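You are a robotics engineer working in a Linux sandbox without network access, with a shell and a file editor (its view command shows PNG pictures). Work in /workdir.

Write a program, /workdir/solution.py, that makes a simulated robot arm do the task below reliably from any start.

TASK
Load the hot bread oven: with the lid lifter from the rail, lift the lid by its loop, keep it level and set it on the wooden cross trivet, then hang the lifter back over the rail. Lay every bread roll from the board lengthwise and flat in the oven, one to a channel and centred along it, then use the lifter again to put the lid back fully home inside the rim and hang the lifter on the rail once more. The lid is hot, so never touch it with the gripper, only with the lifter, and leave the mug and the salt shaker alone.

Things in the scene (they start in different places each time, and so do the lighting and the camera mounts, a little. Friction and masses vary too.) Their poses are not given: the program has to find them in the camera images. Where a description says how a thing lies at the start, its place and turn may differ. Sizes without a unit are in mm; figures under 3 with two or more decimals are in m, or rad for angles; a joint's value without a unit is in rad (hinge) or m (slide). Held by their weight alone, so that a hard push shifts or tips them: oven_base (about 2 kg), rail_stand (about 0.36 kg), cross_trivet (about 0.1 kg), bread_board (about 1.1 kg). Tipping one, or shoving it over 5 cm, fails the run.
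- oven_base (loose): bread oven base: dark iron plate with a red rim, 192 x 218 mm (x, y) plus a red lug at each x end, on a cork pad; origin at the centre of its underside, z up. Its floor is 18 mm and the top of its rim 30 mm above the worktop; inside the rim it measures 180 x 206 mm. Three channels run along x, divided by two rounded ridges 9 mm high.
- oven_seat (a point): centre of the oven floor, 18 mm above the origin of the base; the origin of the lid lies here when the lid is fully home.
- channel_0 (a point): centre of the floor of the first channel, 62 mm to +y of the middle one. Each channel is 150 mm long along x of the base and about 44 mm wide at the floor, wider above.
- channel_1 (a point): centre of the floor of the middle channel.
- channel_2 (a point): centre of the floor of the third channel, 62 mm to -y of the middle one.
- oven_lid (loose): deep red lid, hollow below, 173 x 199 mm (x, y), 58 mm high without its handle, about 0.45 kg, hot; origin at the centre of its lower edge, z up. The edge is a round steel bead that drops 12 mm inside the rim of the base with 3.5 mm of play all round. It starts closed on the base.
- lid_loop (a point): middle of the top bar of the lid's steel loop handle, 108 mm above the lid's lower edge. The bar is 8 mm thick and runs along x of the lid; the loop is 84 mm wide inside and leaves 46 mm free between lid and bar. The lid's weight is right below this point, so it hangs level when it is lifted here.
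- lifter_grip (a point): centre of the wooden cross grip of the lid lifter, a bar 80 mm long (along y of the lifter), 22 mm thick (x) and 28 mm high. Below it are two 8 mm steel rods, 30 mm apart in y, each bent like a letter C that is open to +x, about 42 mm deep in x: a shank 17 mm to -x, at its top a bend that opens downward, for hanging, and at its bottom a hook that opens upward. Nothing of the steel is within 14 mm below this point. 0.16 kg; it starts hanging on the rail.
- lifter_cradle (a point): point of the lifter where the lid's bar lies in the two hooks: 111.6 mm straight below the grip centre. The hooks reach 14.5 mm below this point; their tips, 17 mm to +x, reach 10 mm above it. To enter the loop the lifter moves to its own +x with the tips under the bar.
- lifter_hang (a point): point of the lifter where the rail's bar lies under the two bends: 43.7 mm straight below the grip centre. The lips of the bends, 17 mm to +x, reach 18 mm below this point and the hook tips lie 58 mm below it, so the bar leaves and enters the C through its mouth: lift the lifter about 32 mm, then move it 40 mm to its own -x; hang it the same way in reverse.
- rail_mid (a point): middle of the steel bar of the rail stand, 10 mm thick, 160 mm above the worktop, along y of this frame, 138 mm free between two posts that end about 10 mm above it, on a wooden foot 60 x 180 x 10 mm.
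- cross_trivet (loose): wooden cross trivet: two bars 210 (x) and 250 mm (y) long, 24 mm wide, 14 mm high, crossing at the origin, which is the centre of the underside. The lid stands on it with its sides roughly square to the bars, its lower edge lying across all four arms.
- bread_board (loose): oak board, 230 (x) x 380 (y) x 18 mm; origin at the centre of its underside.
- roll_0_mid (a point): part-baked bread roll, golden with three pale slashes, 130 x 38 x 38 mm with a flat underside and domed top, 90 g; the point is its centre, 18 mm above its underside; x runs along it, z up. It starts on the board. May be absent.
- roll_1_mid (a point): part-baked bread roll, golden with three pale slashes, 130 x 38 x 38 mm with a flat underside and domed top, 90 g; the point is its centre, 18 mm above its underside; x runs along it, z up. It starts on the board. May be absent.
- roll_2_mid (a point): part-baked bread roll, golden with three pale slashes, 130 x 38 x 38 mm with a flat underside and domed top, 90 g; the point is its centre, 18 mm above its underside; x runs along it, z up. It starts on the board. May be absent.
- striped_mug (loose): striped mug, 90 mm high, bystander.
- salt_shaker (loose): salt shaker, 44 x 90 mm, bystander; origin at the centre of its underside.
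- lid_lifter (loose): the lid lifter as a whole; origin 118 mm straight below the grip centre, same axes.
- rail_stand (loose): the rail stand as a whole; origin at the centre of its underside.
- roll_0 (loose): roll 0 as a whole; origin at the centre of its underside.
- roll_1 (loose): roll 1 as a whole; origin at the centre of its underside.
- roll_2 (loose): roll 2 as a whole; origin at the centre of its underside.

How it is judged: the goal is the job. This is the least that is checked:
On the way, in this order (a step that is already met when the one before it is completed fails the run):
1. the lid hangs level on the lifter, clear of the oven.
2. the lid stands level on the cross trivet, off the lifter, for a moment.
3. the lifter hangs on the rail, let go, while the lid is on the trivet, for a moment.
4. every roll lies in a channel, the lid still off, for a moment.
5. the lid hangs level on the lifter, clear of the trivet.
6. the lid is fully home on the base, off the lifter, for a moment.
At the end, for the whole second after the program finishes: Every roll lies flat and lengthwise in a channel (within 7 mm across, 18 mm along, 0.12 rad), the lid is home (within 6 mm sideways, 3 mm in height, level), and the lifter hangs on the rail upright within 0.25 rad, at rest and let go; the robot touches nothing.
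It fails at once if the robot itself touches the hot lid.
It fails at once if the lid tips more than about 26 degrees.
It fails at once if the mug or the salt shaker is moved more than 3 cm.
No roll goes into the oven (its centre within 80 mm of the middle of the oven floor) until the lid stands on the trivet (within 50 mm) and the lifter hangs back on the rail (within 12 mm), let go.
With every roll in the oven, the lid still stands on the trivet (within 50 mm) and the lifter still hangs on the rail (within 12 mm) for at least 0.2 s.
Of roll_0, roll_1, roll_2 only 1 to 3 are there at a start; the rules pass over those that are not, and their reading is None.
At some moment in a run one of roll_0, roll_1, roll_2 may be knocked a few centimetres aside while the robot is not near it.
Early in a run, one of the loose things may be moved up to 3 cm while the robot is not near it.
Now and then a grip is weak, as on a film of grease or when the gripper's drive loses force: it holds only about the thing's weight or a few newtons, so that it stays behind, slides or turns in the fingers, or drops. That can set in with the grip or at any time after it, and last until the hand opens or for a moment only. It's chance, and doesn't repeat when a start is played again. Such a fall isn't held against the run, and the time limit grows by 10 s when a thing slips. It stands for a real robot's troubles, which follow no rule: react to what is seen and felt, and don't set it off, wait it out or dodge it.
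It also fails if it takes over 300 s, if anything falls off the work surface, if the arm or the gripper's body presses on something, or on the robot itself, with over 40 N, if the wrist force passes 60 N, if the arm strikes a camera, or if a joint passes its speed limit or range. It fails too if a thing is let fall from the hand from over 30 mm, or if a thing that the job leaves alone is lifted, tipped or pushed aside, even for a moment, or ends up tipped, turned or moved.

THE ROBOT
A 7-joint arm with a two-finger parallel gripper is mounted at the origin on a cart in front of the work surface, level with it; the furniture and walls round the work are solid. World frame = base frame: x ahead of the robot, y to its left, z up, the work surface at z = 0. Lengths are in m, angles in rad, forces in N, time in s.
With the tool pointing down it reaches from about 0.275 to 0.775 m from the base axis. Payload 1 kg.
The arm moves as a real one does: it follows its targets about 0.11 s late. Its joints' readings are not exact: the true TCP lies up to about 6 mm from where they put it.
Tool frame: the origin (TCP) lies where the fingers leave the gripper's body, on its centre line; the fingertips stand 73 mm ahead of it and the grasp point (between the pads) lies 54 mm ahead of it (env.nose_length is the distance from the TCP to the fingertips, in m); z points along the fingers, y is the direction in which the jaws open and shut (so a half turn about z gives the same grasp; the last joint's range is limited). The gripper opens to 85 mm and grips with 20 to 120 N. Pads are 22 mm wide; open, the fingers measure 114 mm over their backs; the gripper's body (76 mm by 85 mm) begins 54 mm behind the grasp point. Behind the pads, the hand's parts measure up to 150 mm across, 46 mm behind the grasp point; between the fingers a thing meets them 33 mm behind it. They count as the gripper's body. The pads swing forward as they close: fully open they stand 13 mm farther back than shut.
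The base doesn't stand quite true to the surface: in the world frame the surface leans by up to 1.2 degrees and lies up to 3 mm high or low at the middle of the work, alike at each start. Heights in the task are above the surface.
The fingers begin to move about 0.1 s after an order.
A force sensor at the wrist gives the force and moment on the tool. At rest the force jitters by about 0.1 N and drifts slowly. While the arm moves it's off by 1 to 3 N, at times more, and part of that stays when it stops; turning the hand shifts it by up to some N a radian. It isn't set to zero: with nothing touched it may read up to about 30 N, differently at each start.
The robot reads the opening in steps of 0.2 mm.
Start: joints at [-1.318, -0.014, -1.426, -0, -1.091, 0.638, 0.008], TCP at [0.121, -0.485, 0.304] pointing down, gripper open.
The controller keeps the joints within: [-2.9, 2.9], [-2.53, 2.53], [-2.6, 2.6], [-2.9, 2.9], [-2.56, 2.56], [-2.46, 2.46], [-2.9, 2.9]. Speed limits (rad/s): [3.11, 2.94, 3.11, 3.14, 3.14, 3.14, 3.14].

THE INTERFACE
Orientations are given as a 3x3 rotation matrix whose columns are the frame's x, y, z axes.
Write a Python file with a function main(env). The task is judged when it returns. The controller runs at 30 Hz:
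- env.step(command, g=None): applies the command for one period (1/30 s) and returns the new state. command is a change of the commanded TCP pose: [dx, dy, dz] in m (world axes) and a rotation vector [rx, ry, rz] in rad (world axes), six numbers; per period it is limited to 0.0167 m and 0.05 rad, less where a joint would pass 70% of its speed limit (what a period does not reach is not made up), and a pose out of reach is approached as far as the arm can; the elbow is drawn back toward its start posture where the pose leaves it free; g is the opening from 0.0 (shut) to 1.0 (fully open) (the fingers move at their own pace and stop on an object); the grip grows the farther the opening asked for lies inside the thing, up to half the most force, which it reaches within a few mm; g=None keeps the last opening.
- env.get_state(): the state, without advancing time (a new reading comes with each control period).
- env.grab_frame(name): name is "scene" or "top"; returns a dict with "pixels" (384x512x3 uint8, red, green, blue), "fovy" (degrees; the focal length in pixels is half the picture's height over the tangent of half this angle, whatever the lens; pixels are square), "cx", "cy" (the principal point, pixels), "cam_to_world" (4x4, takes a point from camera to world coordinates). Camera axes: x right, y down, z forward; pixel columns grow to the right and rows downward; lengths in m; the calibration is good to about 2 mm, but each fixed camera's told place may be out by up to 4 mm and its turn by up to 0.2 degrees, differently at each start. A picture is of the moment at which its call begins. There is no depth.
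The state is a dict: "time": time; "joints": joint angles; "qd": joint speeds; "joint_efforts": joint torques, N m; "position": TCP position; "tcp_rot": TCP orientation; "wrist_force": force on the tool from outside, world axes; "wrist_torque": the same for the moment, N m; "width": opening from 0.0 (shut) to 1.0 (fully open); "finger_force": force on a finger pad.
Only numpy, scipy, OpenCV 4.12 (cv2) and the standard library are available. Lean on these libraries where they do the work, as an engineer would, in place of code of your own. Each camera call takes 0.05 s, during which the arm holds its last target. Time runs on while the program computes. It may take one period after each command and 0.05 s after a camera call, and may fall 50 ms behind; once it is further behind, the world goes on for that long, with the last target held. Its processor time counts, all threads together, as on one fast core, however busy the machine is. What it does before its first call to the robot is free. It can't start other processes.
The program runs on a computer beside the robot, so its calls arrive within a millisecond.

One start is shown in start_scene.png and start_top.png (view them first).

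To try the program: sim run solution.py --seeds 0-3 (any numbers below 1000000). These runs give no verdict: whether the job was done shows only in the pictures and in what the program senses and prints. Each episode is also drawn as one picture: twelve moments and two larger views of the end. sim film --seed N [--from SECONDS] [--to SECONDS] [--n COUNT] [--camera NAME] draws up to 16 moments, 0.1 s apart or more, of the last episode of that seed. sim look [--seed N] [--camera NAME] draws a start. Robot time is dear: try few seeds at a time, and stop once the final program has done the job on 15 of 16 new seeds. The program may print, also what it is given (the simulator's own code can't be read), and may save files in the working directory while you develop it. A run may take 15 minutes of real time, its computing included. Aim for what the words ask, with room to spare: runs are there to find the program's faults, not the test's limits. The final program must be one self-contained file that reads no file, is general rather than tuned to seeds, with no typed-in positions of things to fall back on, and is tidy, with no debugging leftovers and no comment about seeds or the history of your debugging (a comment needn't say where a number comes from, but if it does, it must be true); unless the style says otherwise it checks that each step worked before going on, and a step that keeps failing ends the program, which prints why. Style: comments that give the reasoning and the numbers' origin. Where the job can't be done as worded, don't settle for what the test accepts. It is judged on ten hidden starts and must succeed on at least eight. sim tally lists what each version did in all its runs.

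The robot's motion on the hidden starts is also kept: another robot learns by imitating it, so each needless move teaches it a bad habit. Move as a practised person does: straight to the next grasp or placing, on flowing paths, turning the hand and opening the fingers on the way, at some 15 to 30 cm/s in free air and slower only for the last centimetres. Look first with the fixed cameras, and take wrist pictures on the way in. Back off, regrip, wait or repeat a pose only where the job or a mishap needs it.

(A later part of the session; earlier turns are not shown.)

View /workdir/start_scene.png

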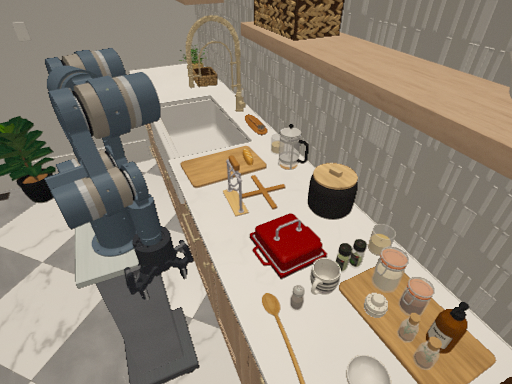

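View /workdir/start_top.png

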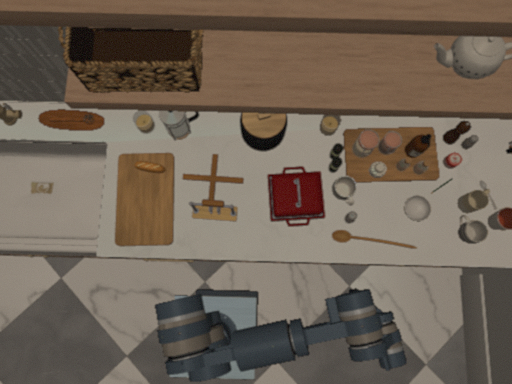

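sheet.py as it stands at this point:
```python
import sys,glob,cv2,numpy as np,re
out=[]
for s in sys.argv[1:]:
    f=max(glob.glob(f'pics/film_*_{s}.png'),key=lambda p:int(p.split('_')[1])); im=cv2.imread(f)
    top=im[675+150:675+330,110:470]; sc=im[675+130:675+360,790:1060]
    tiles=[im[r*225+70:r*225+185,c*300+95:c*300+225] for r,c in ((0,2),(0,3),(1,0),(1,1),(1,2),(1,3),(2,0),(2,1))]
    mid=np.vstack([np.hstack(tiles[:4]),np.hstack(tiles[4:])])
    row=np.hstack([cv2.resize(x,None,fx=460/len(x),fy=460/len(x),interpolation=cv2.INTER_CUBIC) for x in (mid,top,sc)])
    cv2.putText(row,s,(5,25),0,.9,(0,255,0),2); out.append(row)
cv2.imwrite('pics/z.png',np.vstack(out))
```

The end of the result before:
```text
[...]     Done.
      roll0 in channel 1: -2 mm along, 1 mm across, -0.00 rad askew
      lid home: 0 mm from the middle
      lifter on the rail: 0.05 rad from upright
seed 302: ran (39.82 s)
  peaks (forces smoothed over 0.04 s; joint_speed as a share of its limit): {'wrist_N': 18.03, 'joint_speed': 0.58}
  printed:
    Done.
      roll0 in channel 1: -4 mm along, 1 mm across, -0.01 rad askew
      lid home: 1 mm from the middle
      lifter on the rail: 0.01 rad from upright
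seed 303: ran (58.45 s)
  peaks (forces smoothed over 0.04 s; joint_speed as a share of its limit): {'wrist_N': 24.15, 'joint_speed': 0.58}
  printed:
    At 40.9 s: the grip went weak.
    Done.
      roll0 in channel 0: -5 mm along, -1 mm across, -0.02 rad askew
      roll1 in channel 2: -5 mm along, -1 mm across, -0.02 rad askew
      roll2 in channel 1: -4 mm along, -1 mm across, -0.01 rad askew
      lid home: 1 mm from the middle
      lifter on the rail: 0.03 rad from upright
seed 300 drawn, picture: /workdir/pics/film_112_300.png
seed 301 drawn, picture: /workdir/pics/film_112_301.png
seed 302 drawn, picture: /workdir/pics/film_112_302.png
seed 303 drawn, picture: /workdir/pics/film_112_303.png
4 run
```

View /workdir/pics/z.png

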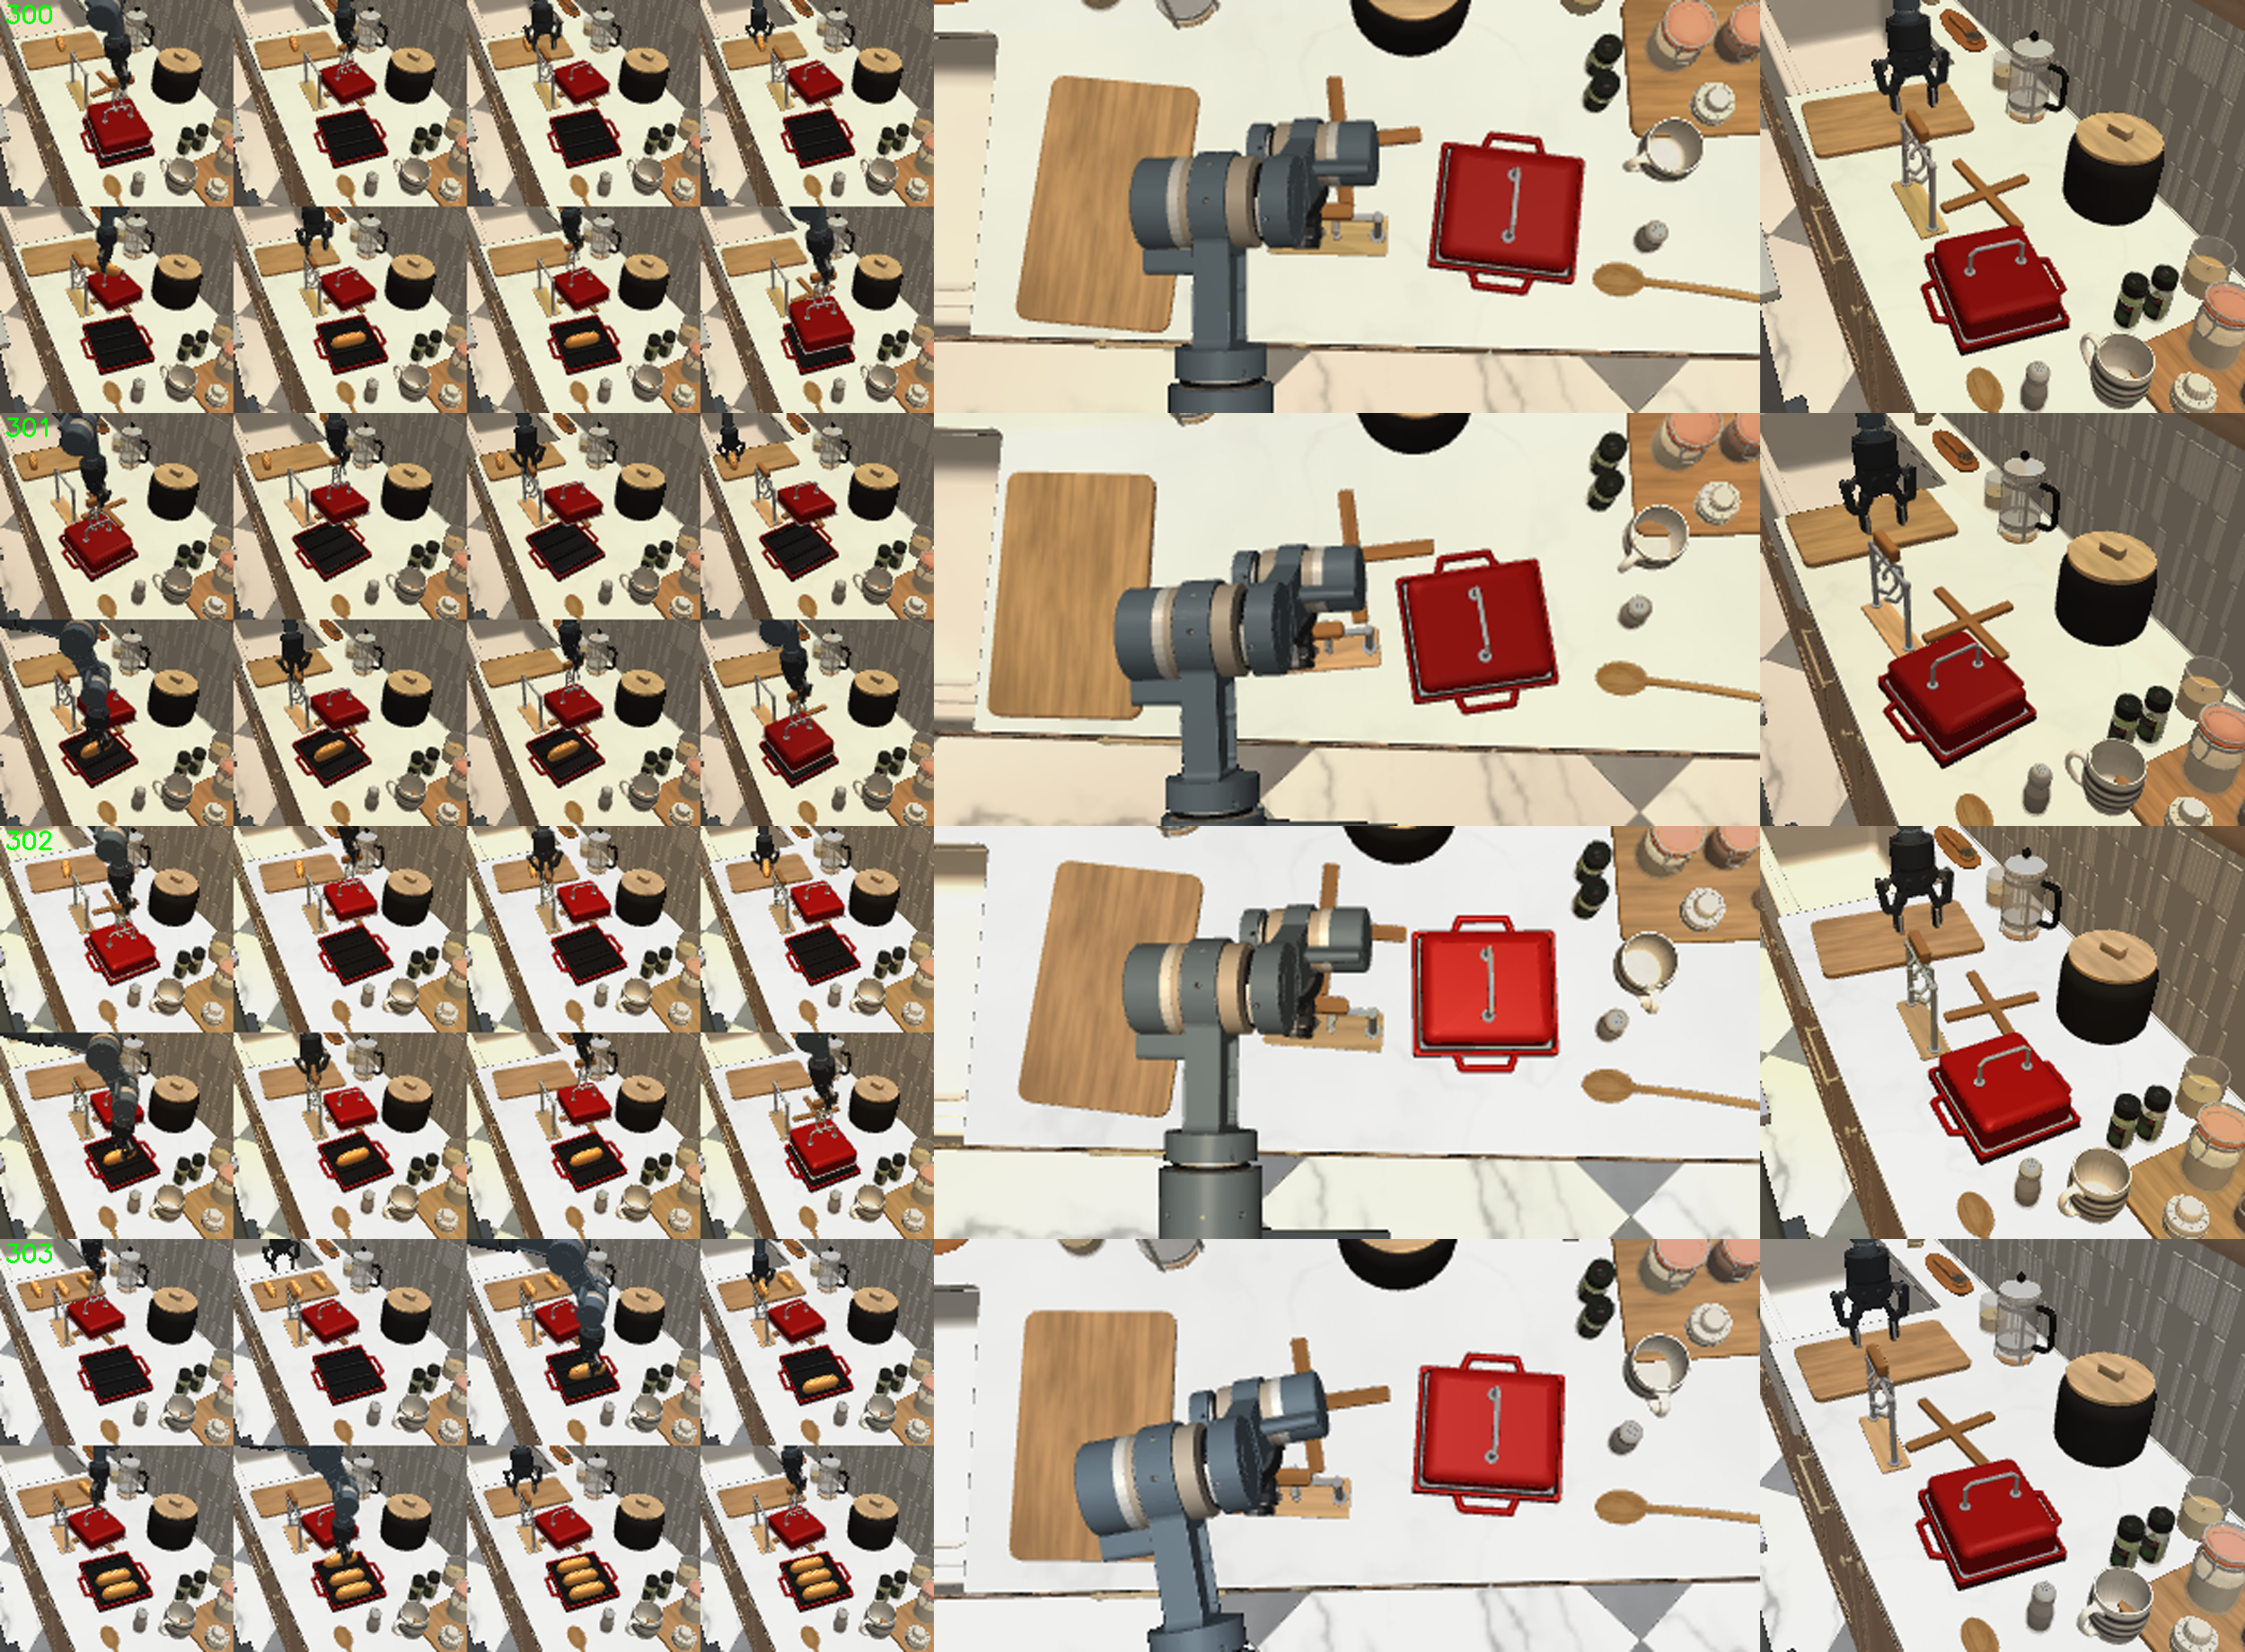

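```bash
cd /workdir; sim run solution.py --seeds 304-307 | tee -a final.log; python3 sheet.py 304 305 306 307
```

View /workdir/pics/z.png

```text
seed 304: ran (40.12 s)
  peaks (forces smoothed over 0.04 s; joint_speed as a share of its limit): {'wrist_N': 26.01, 'joint_speed': 0.61}
  printed:
    Done.
      roll0 in channel 1: -3 mm along, -1 mm across, -0.01 rad askew
      lid home: 1 mm from the middle
      lifter on the rail: 0.02 rad from upright
seed 305: ran (57.28 s)
  peaks (forces smoothed over 0.04 s; joint_speed as a share of its limit): {'wrist_N': 23.85, 'joint_speed': 0.6}
  printed:
    At 26.1 s: the grip went weak.
    Done.
      roll0 in channel 0: -2 mm along, -2 mm across, 0.00 rad askew
      roll1 in channel 2: -1 mm along, 0 mm across, -0.00 rad askew
      roll2 in channel 1: -4 mm along, -1 mm across, -0.00 rad askew
      lid home: 1 mm from the middle
      lifter on the rail: 0.02 rad from upright
seed 306: ran (51.98 s)
  peaks (forces smoothed over 0.04 s; joint_speed as a share of its limit): {'wrist_N': 23.73, 'joint_speed': 0.59}
  printed:
    At 34.0 s: the grip went weak.
    Done.
      roll0 in channel 0: -4 mm along, 0 mm across, -0.01 rad askew
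      roll1 in channel 2: -4 mm along, 0 mm across, -0.00 rad askew
      lid home: 1 mm from the middle
      lifter on the rail: 0.03 rad from upright
seed 307: ran (50.65 s)
  peaks (forces smoothed over 0.04 s; joint_speed as a share of its limit): {'wrist_N': 12.6, 'joint_speed': 0.61}
  printed:
    At 28.8 s: the grip went weak.
    Done.
      roll0 in channel 1: -4 mm along, -1 mm across, 0.00 rad askew
      lid home: 1 mm from the middle
      lifter on the rail: 0.02 rad from upright
seed 304 drawn, picture: /workdir/pics/film_116_304.png
seed 305 drawn, picture: /workdir/pics/film_116_305.png
seed 306 drawn, picture: /workdir/pics/film_116_306.png
seed 307 drawn, picture: /workdir/pics/film_116_307.png
4 run
```

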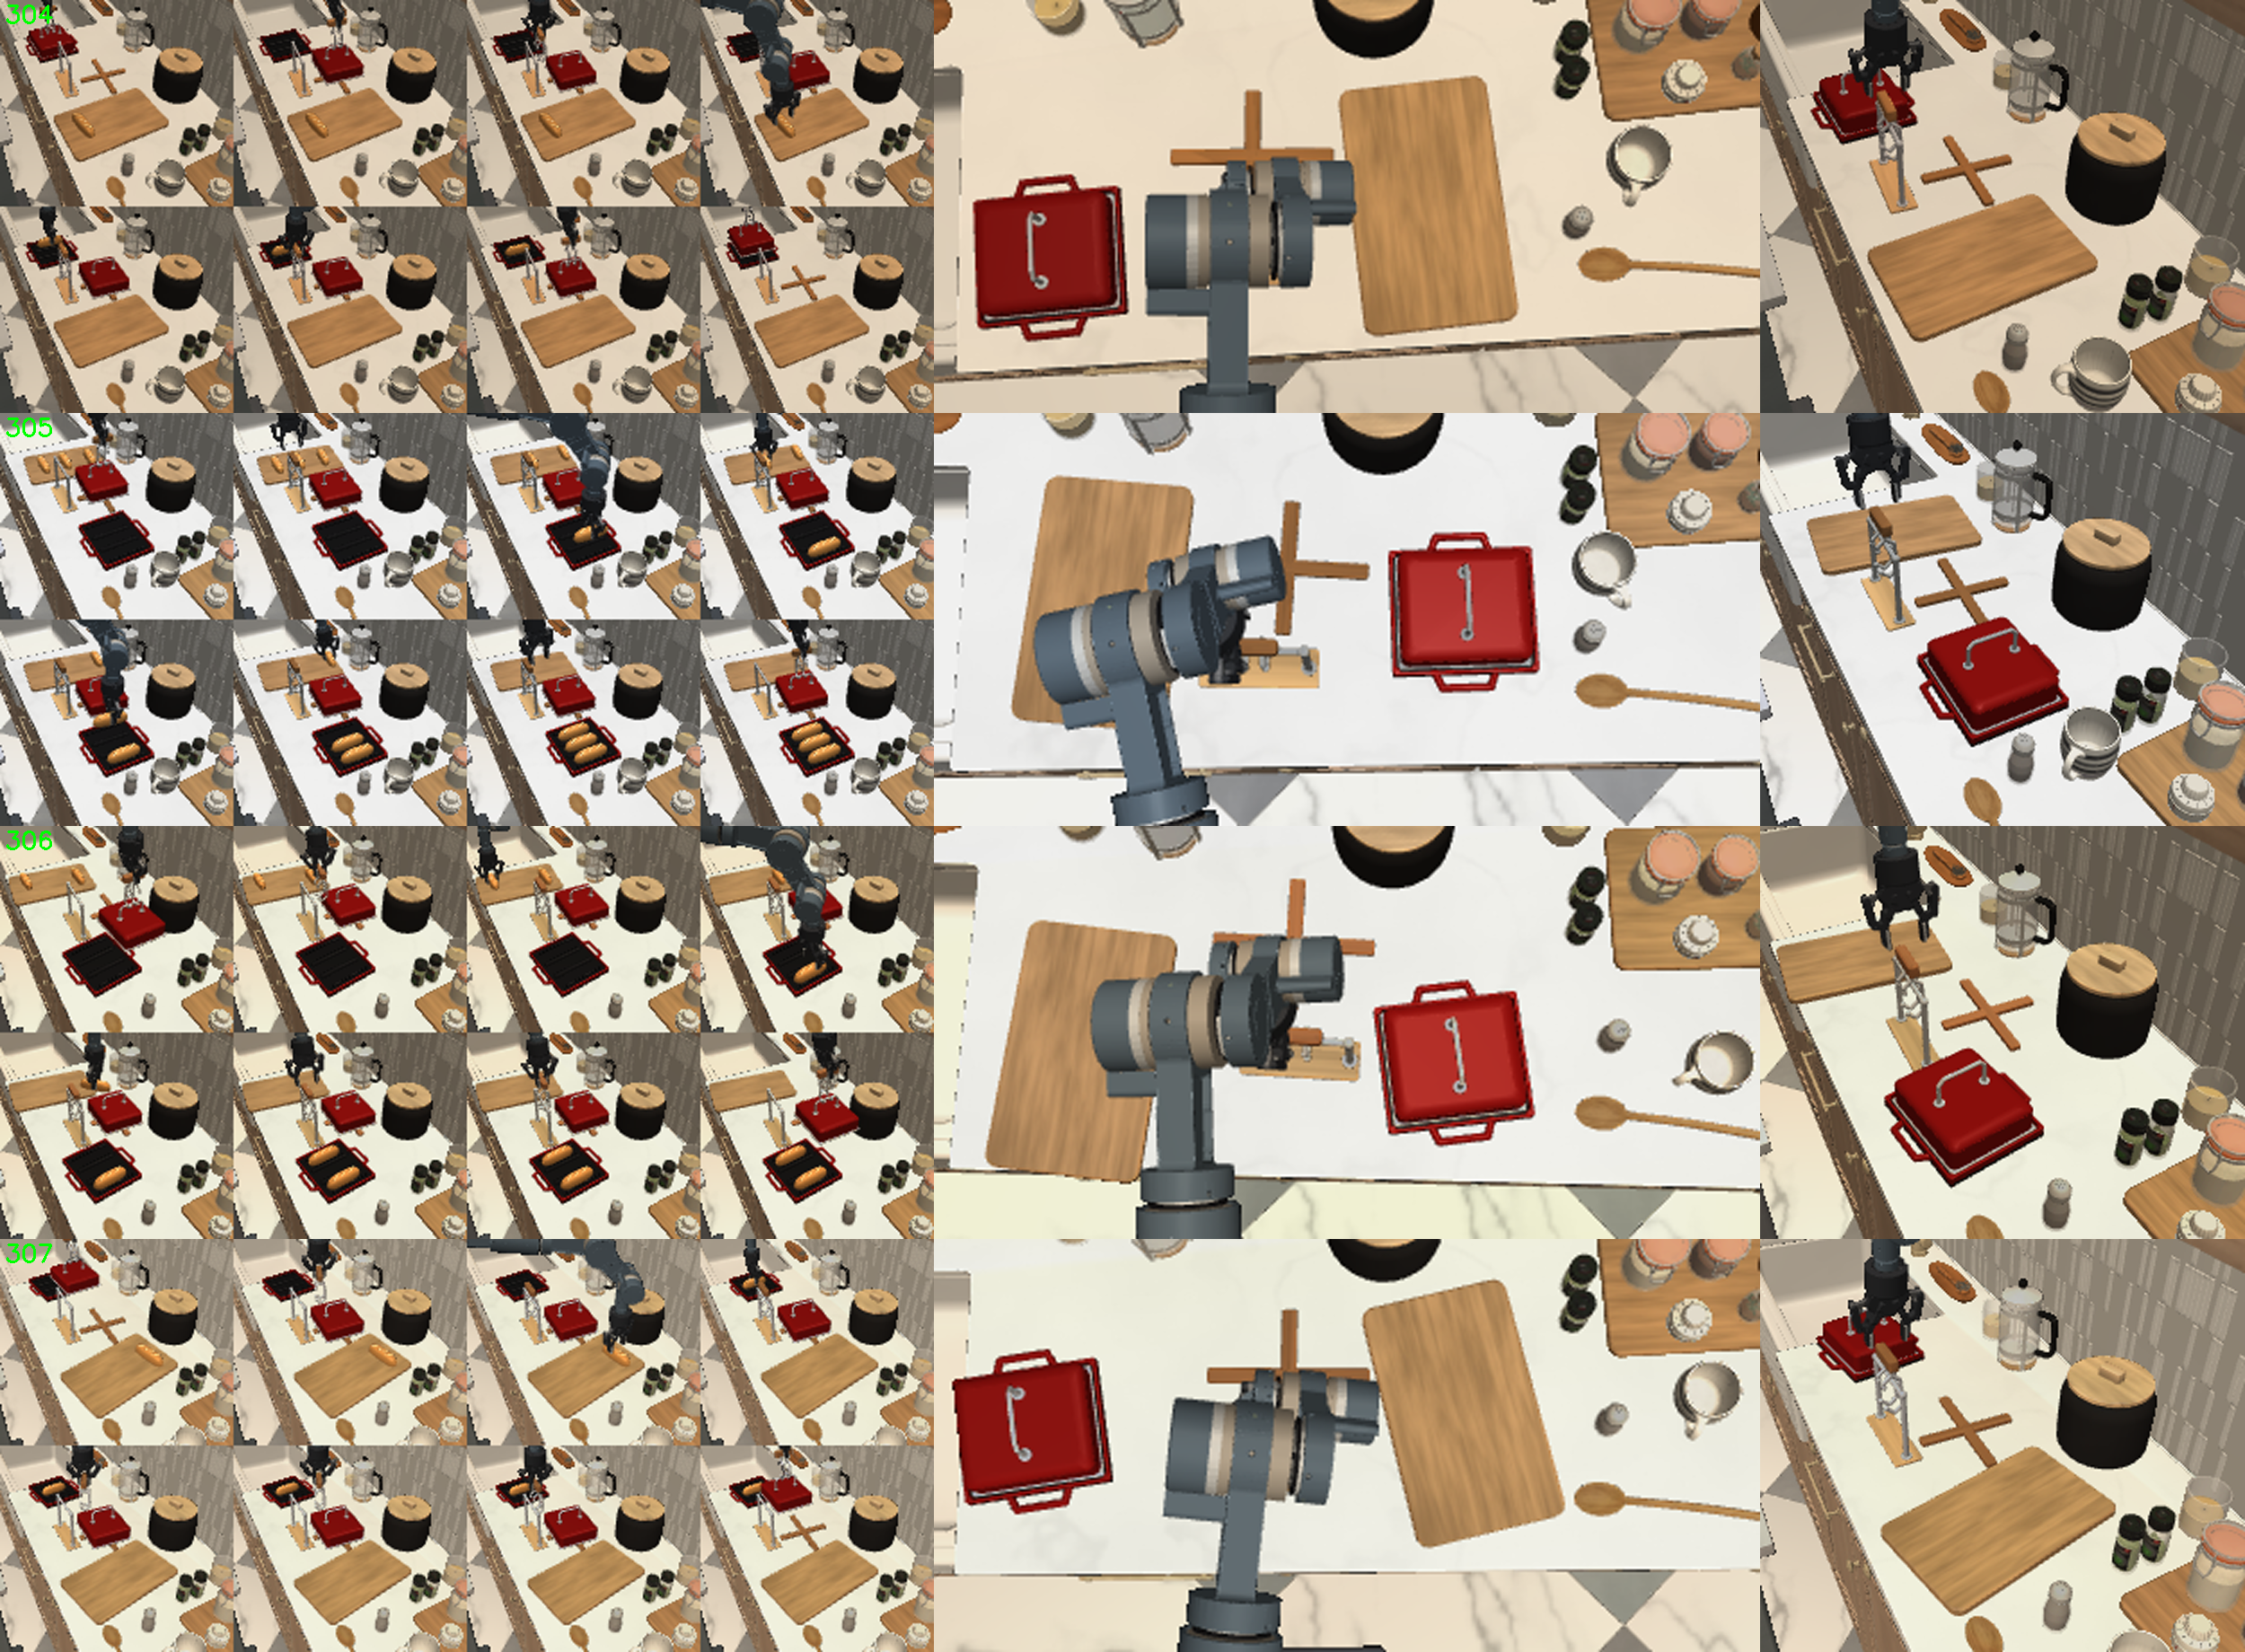

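```bash
cd /workdir; sim run solution.py --seeds 308-311 | tee -a final.log; python3 sheet.py 308 309 310 311
```

View /workdir/pics/z.png

```text
seed 308: ran (81.18 s)
  peaks (forces smoothed over 0.04 s; joint_speed as a share of its limit): {'wrist_N': 21.35, 'joint_speed': 0.61}
  printed:
    At 5.5 s: the grip went weak.
    At 26.8 s: the grip went weak.
    At 38.4 s: the grip went weak.
    At 56.5 s: earlier work needs doing again.
    Done.
      roll0 in channel 0: -5 mm along, 0 mm across, -0.02 rad askew
      roll1 in channel 2: 0 mm along, -1 mm across, 0.00 rad askew
      roll2 in channel 1: -5 mm along, 0 mm across, -0.01 rad askew
      lid home: 0 mm from the middle
      lifter on the rail: 0.02 rad from upright
seed 309: ran (56.52 s)
  peaks (forces smoothed over 0.04 s; joint_speed as a share of its limit): {'wrist_N': 24.38, 'joint_speed': 0.59}
  printed:
    Done.
      roll0 in channel 0: -14 mm along, 3 mm across, 0.01 rad askew
      roll1 in channel 2: -1 mm along, -1 mm across, -0.00 rad askew
      roll2 in channel 1: -2 mm along, -2 mm across, 0.00 rad askew
      lid home: 1 mm from the middle
      lifter on the rail: 0.02 rad from upright
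seed 310: ran (47.82 s)
  peaks (forces smoothed over 0.04 s; joint_speed as a share of its limit): {'wrist_N': 16.97, 'joint_speed': 0.6}
  printed:
    Done.
      roll0 in channel 2: -1 mm along, -3 mm across, -0.01 rad askew
      roll1 in channel 0: -7 mm along, -2 mm across, -0.01 rad askew
      lid home: 1 mm from the middle
      lifter on the rail: 0.02 rad from upright
seed 311: ran (56.05 s)
  peaks (forces smoothed over 0.04 s; joint_speed as a share of its limit): {'wrist_N': 25.65, 'joint_speed': 0.62}
  printed:
    Done.
      roll0 in channel 0: -3 mm along, -2 mm across, -0.00 rad askew
      roll1 in channel 2: -1 mm along, -1 mm across, 0.01 rad askew
      roll2 in channel 1: -6 mm along, -3 mm across, -0.00 rad askew
      lid home: 1 mm from the middle
      lifter on the rail: 0.05 rad from upright
seed 308 drawn, picture: /workdir/pics/film_120_308.png
seed 309 drawn, picture: /workdir/pics/film_120_309.png
seed 310 drawn, picture: /workdir/pics/film_120_310.png
seed 311 drawn, picture: /workdir/pics/film_120_311.png
4 run
```

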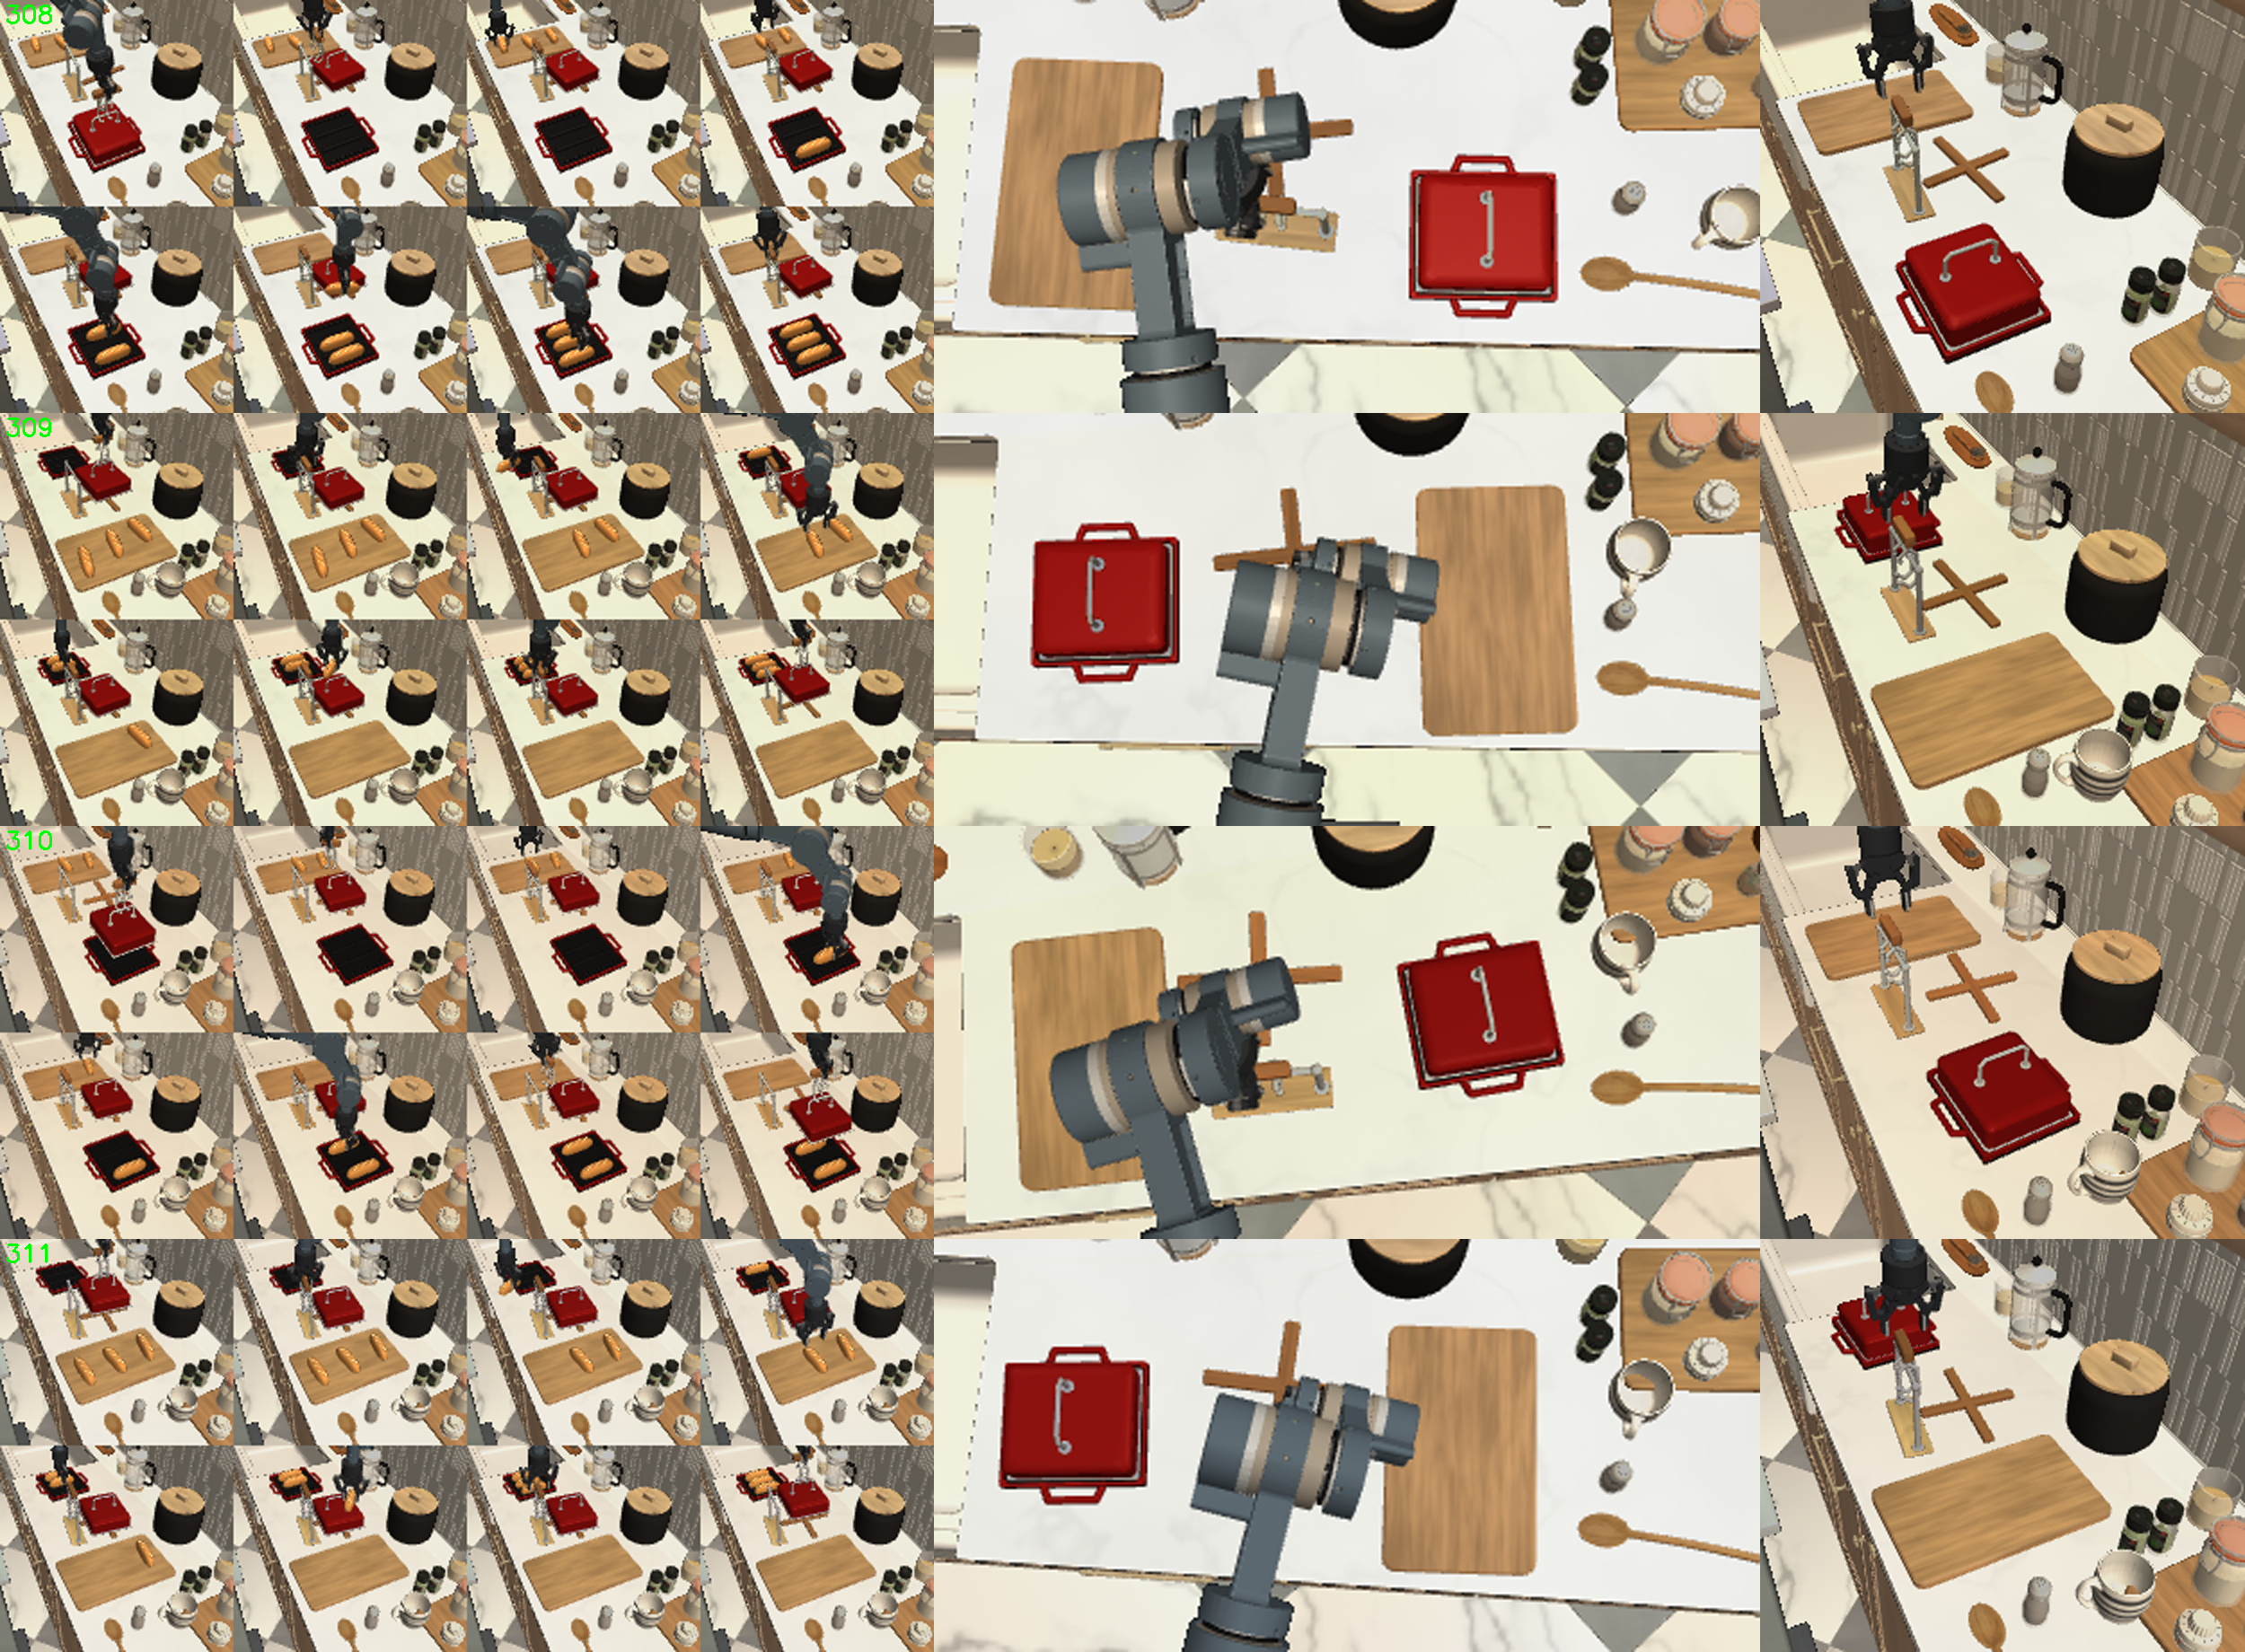

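```bash
cd /workdir; sim run solution.py --seeds 312-315 | tee -a final.log; python3 sheet.py 312 313 314 315
```

View /workdir/pics/z.png

```text
seed 312: ran (60.19 s, 0.07 s of it while the program computed)
  peaks (forces smoothed over 0.04 s; joint_speed as a share of its limit): {'wrist_N': 25.94, 'joint_speed': 0.59}
  printed:
    Done.
      roll0 in channel 2: -3 mm along, -2 mm across, 0.00 rad askew
      roll1 in channel 1: -1 mm along, -3 mm across, 0.00 rad askew
      roll2 in channel 0: 1 mm along, -0 mm across, -0.01 rad askew
      lid home: 0 mm from the middle
      lifter on the rail: 0.03 rad from upright
seed 313: ran (56.32 s)
  peaks (forces smoothed over 0.04 s; joint_speed as a share of its limit): {'wrist_N': 22.76, 'joint_speed': 0.62}
  printed:
    At 18.8 s: the grip went weak.
    Done.
      roll0 in channel 2: -2 mm along, -2 mm across, -0.00 rad askew
      roll1 in channel 0: -4 mm along, -3 mm across, -0.00 rad askew
      roll2 in channel 1: -2 mm along, -2 mm across, -0.00 rad askew
      lid home: 1 mm from the middle
      lifter on the rail: 0.04 rad from upright
seed 314: ran (40.42 s)
  peaks (forces smoothed over 0.04 s; joint_speed as a share of its limit): {'wrist_N': 12.77, 'joint_speed': 0.59}
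  printed:
    Done.
      roll0 in channel 1: -3 mm along, 1 mm across, -0.01 rad askew
      lid home: 0 mm from the middle
      lifter on the rail: 0.03 rad from upright
seed 315: ran (63.12 s)
  peaks (forces smoothed over 0.04 s; joint_speed as a share of its limit): {'wrist_N': 26.23, 'joint_speed': 0.58}
  printed:
    At 27.6 s: the grip went weak.
    At 30.7 s: the grip went weak.
    Done.
      roll0 in channel 1: -2 mm along, -1 mm across, -0.01 rad askew
      roll1 in channel 2: -2 mm along, -1 mm across, -0.01 rad askew
      roll2 in channel 0: -5 mm along, -0 mm across, 0.00 rad askew
      lid home: 1 mm from the middle
      lifter on the rail: 0.04 rad from upright
seed 312 drawn, picture: /workdir/pics/film_124_312.png
seed 313 drawn, picture: /workdir/pics/film_124_313.png
seed 314 drawn, picture: /workdir/pics/film_124_314.png
seed 315 drawn, picture: /workdir/pics/film_124_315.png
4 run
```

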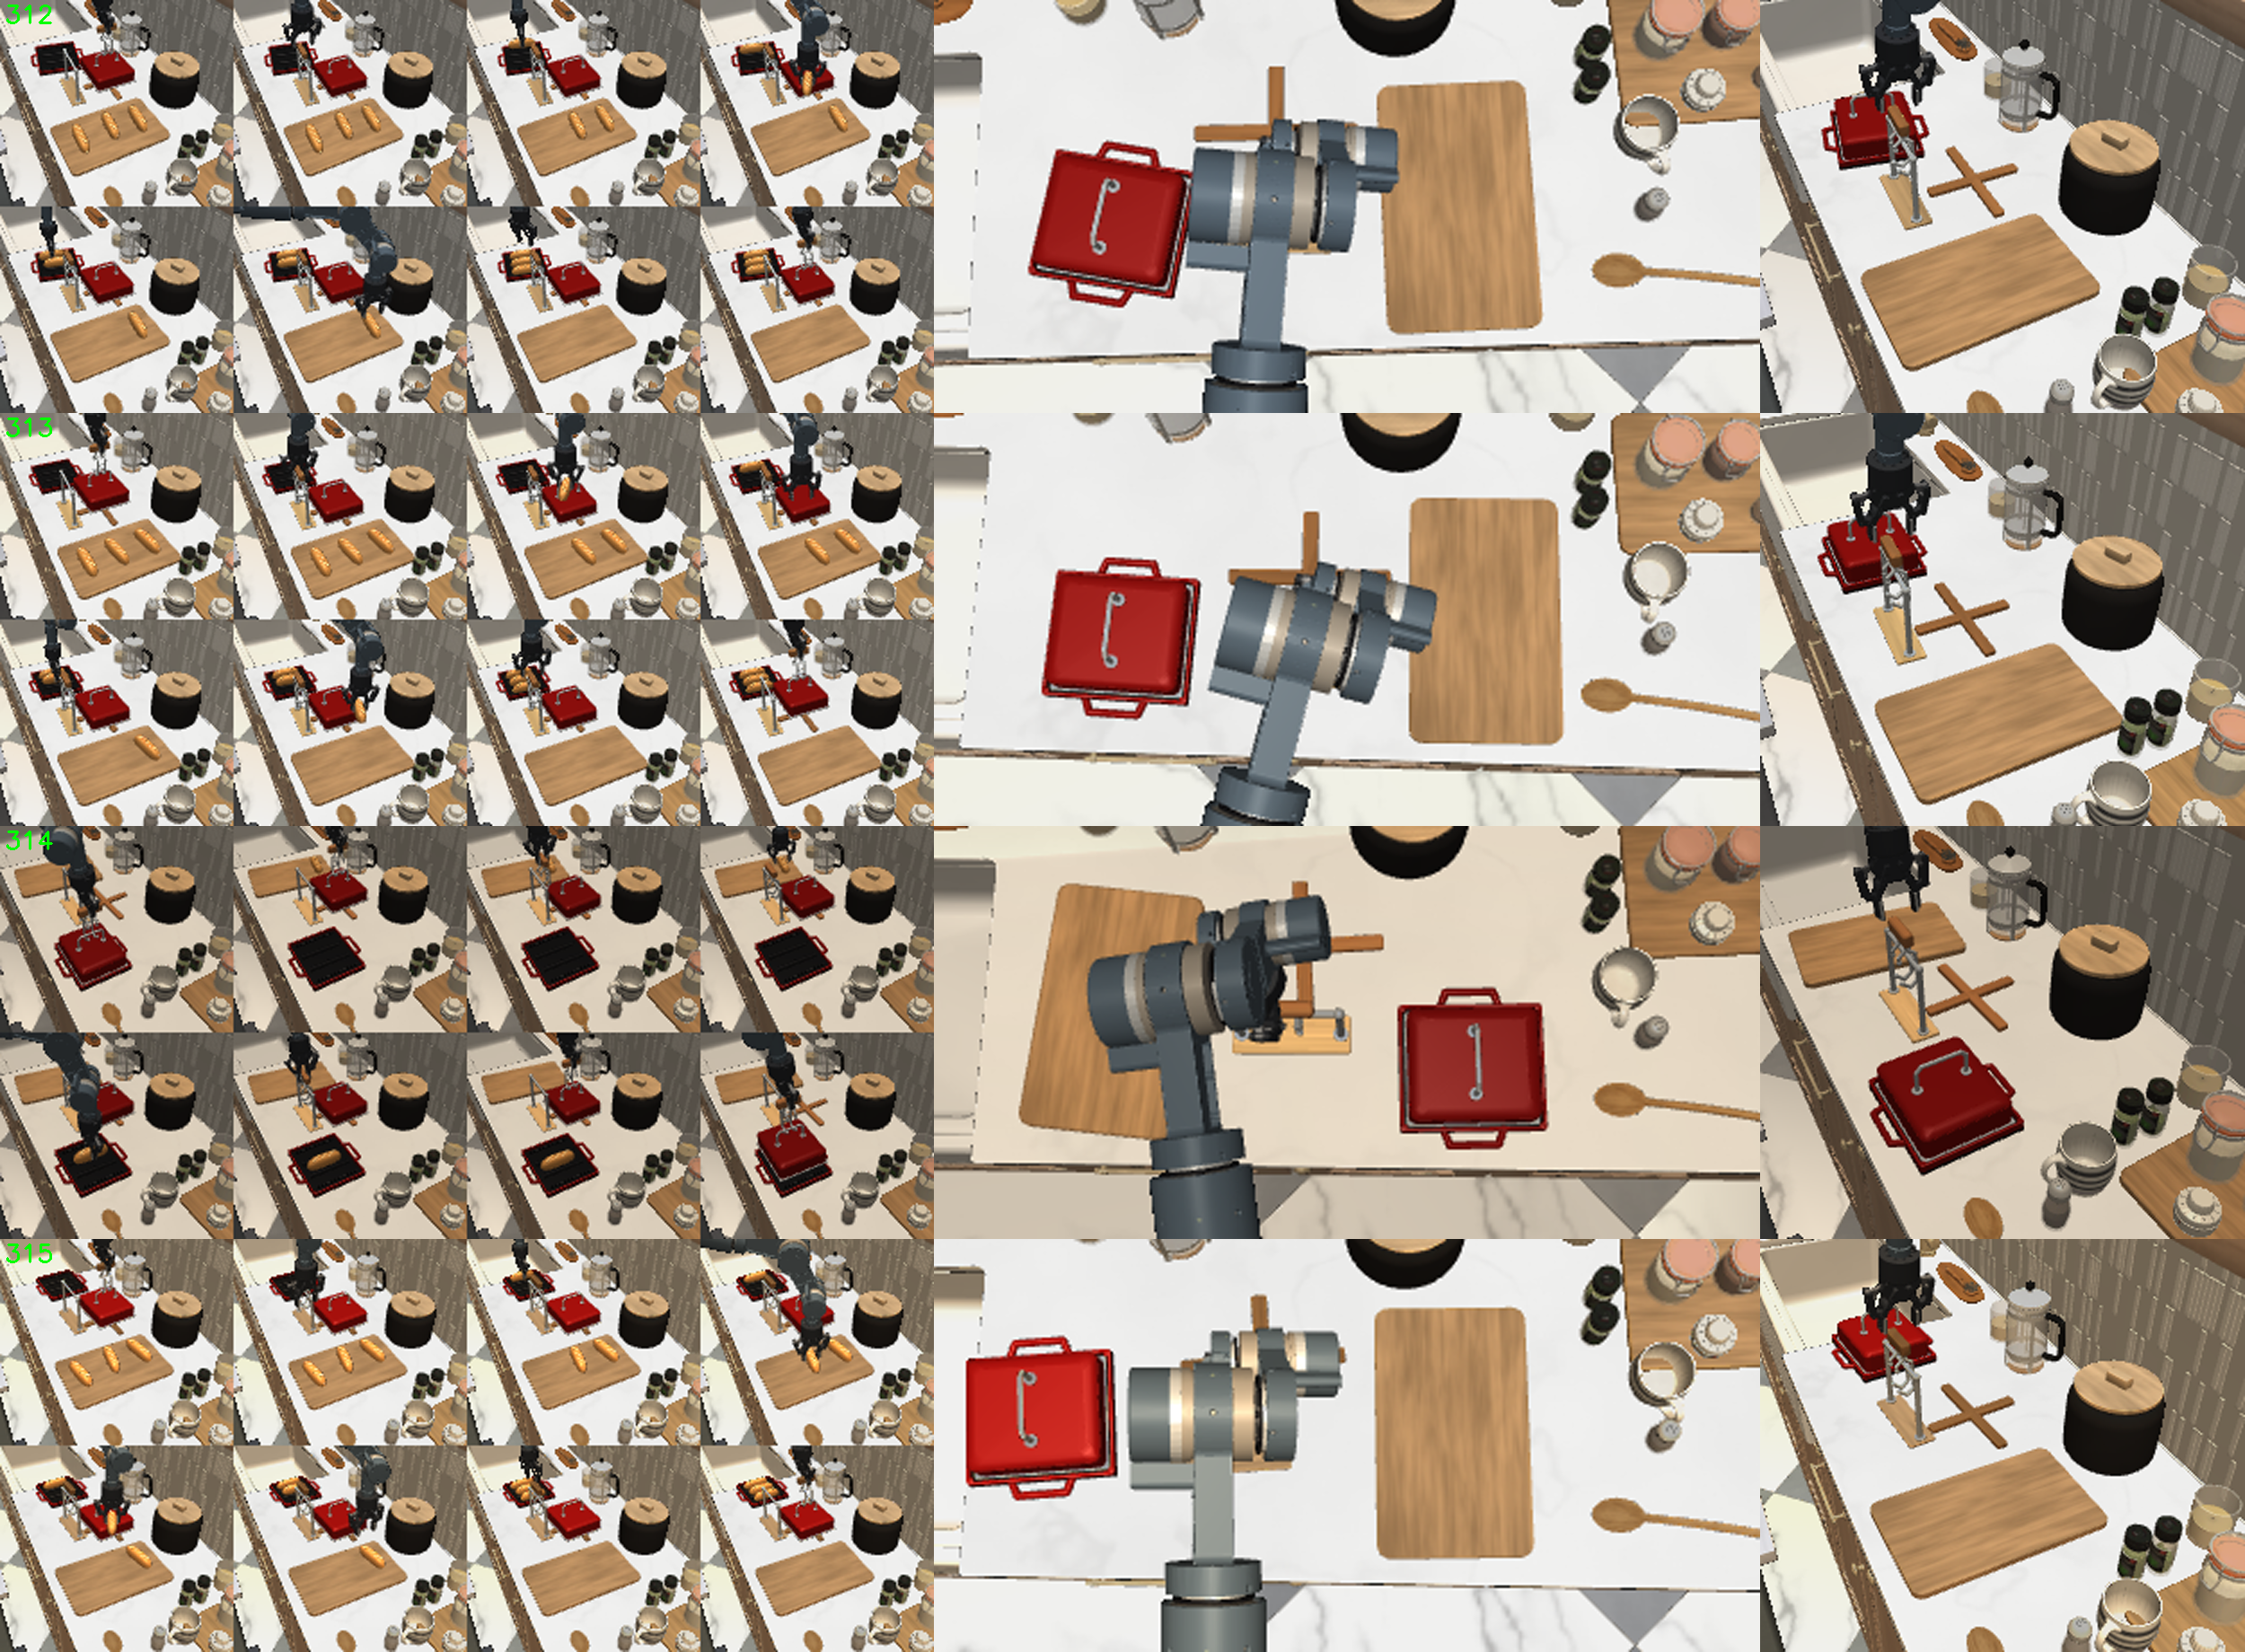

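```bash
cd /workdir; md5sum solution.py; grep -nE "open\(|pickle|seed|debug|print\(" solution.py; grep -c "grip went weak" final.log; grep -c "Done" final.log; sim tally | tail -40
```

```text
1299dbec05da5d0427995482f00957db  solution.py
269:def footprint(*rects, border=0.02):
282:FOOTPRINTS = {"base": footprint((0.186, 0.212), (0.24, 0.07)), "board": footprint((0.23, 0.38)),
283:              "trivet": footprint((0.21, 0.024), (0.024, 0.25)), "rail": footprint((0.06, 0.18)),
284:              "roll": footprint((0.12, 0.034))}
1495:        print(f"At {self.arm.state['time']:.1f} s: {reason}.")
1724:        print(f"Done.\n  {job.outcome()}")
1726:        print(f"Stopped: {failure}.")
11
16
versions 1-6: 30 runs
version 7, dev.py: 4 runs, on seeds 1,3,5,7; peak wrist force 29 N, highest fall 80 mm, largest shift of a thing to be left alone 0 mm
version 8, dev.py: 4 runs, on seeds 1,3,7-8; peak wrist force 50 N, highest fall 71 mm, largest shift of a thing to be left alone 0 mm
version 9, dev.py: 5 runs, on seeds 1,3-4,12; peak wrist force 50 N, highest fall 60 mm, largest shift of a thing to be left alone 0 mm
version 10, dev.py: 2 runs, on seeds 1,12; peak wrist force 30 N, highest fall 26 mm, largest shift of a thing to be left alone 0 mm
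version 11, solution.py: 4 runs, on seeds 100-103; peak wrist force 44 N, highest fall 1 mm, largest shift of a thing to be left alone 0 mm
version 12, snap.py: 44 runs, on seeds 16-55,100-103; peak wrist force 0 N, highest fall 0 mm, largest shift of a thing to be left alone 1 mm
version 13, dev.py: 2 runs, on seeds 100-101; peak wrist force 47 N, highest fall 1 mm, largest shift of a thing to be left alone 0 mm
version 14, dev.py: 1 runs, on seeds 100; peak wrist force 6 N, highest fall 0 mm, largest shift of a thing to be left alone 0 mm
version 15, dev.py: 4 runs, on seeds 1,4,100,102; peak wrist force 25 N, highest fall 3 mm, largest shift of a thing to be left alone 0 mm
version 16, dev.py: 4 runs, on seeds 7,100-102; peak wrist force 23 N, highest fall 1 mm, largest shift of a thing to be left alone 0 mm
version 17, solution.py: 4 runs, on seeds 200-203; peak wrist force 25 N, highest fall 1 mm, largest shift of a thing to be left alone 1 mm
version 18, solution.py as it stands: 16 runs, on seeds 300-315; peak wrist force 26 N, highest fall 1 mm, largest shift of a thing to be left alone 0 mm
```

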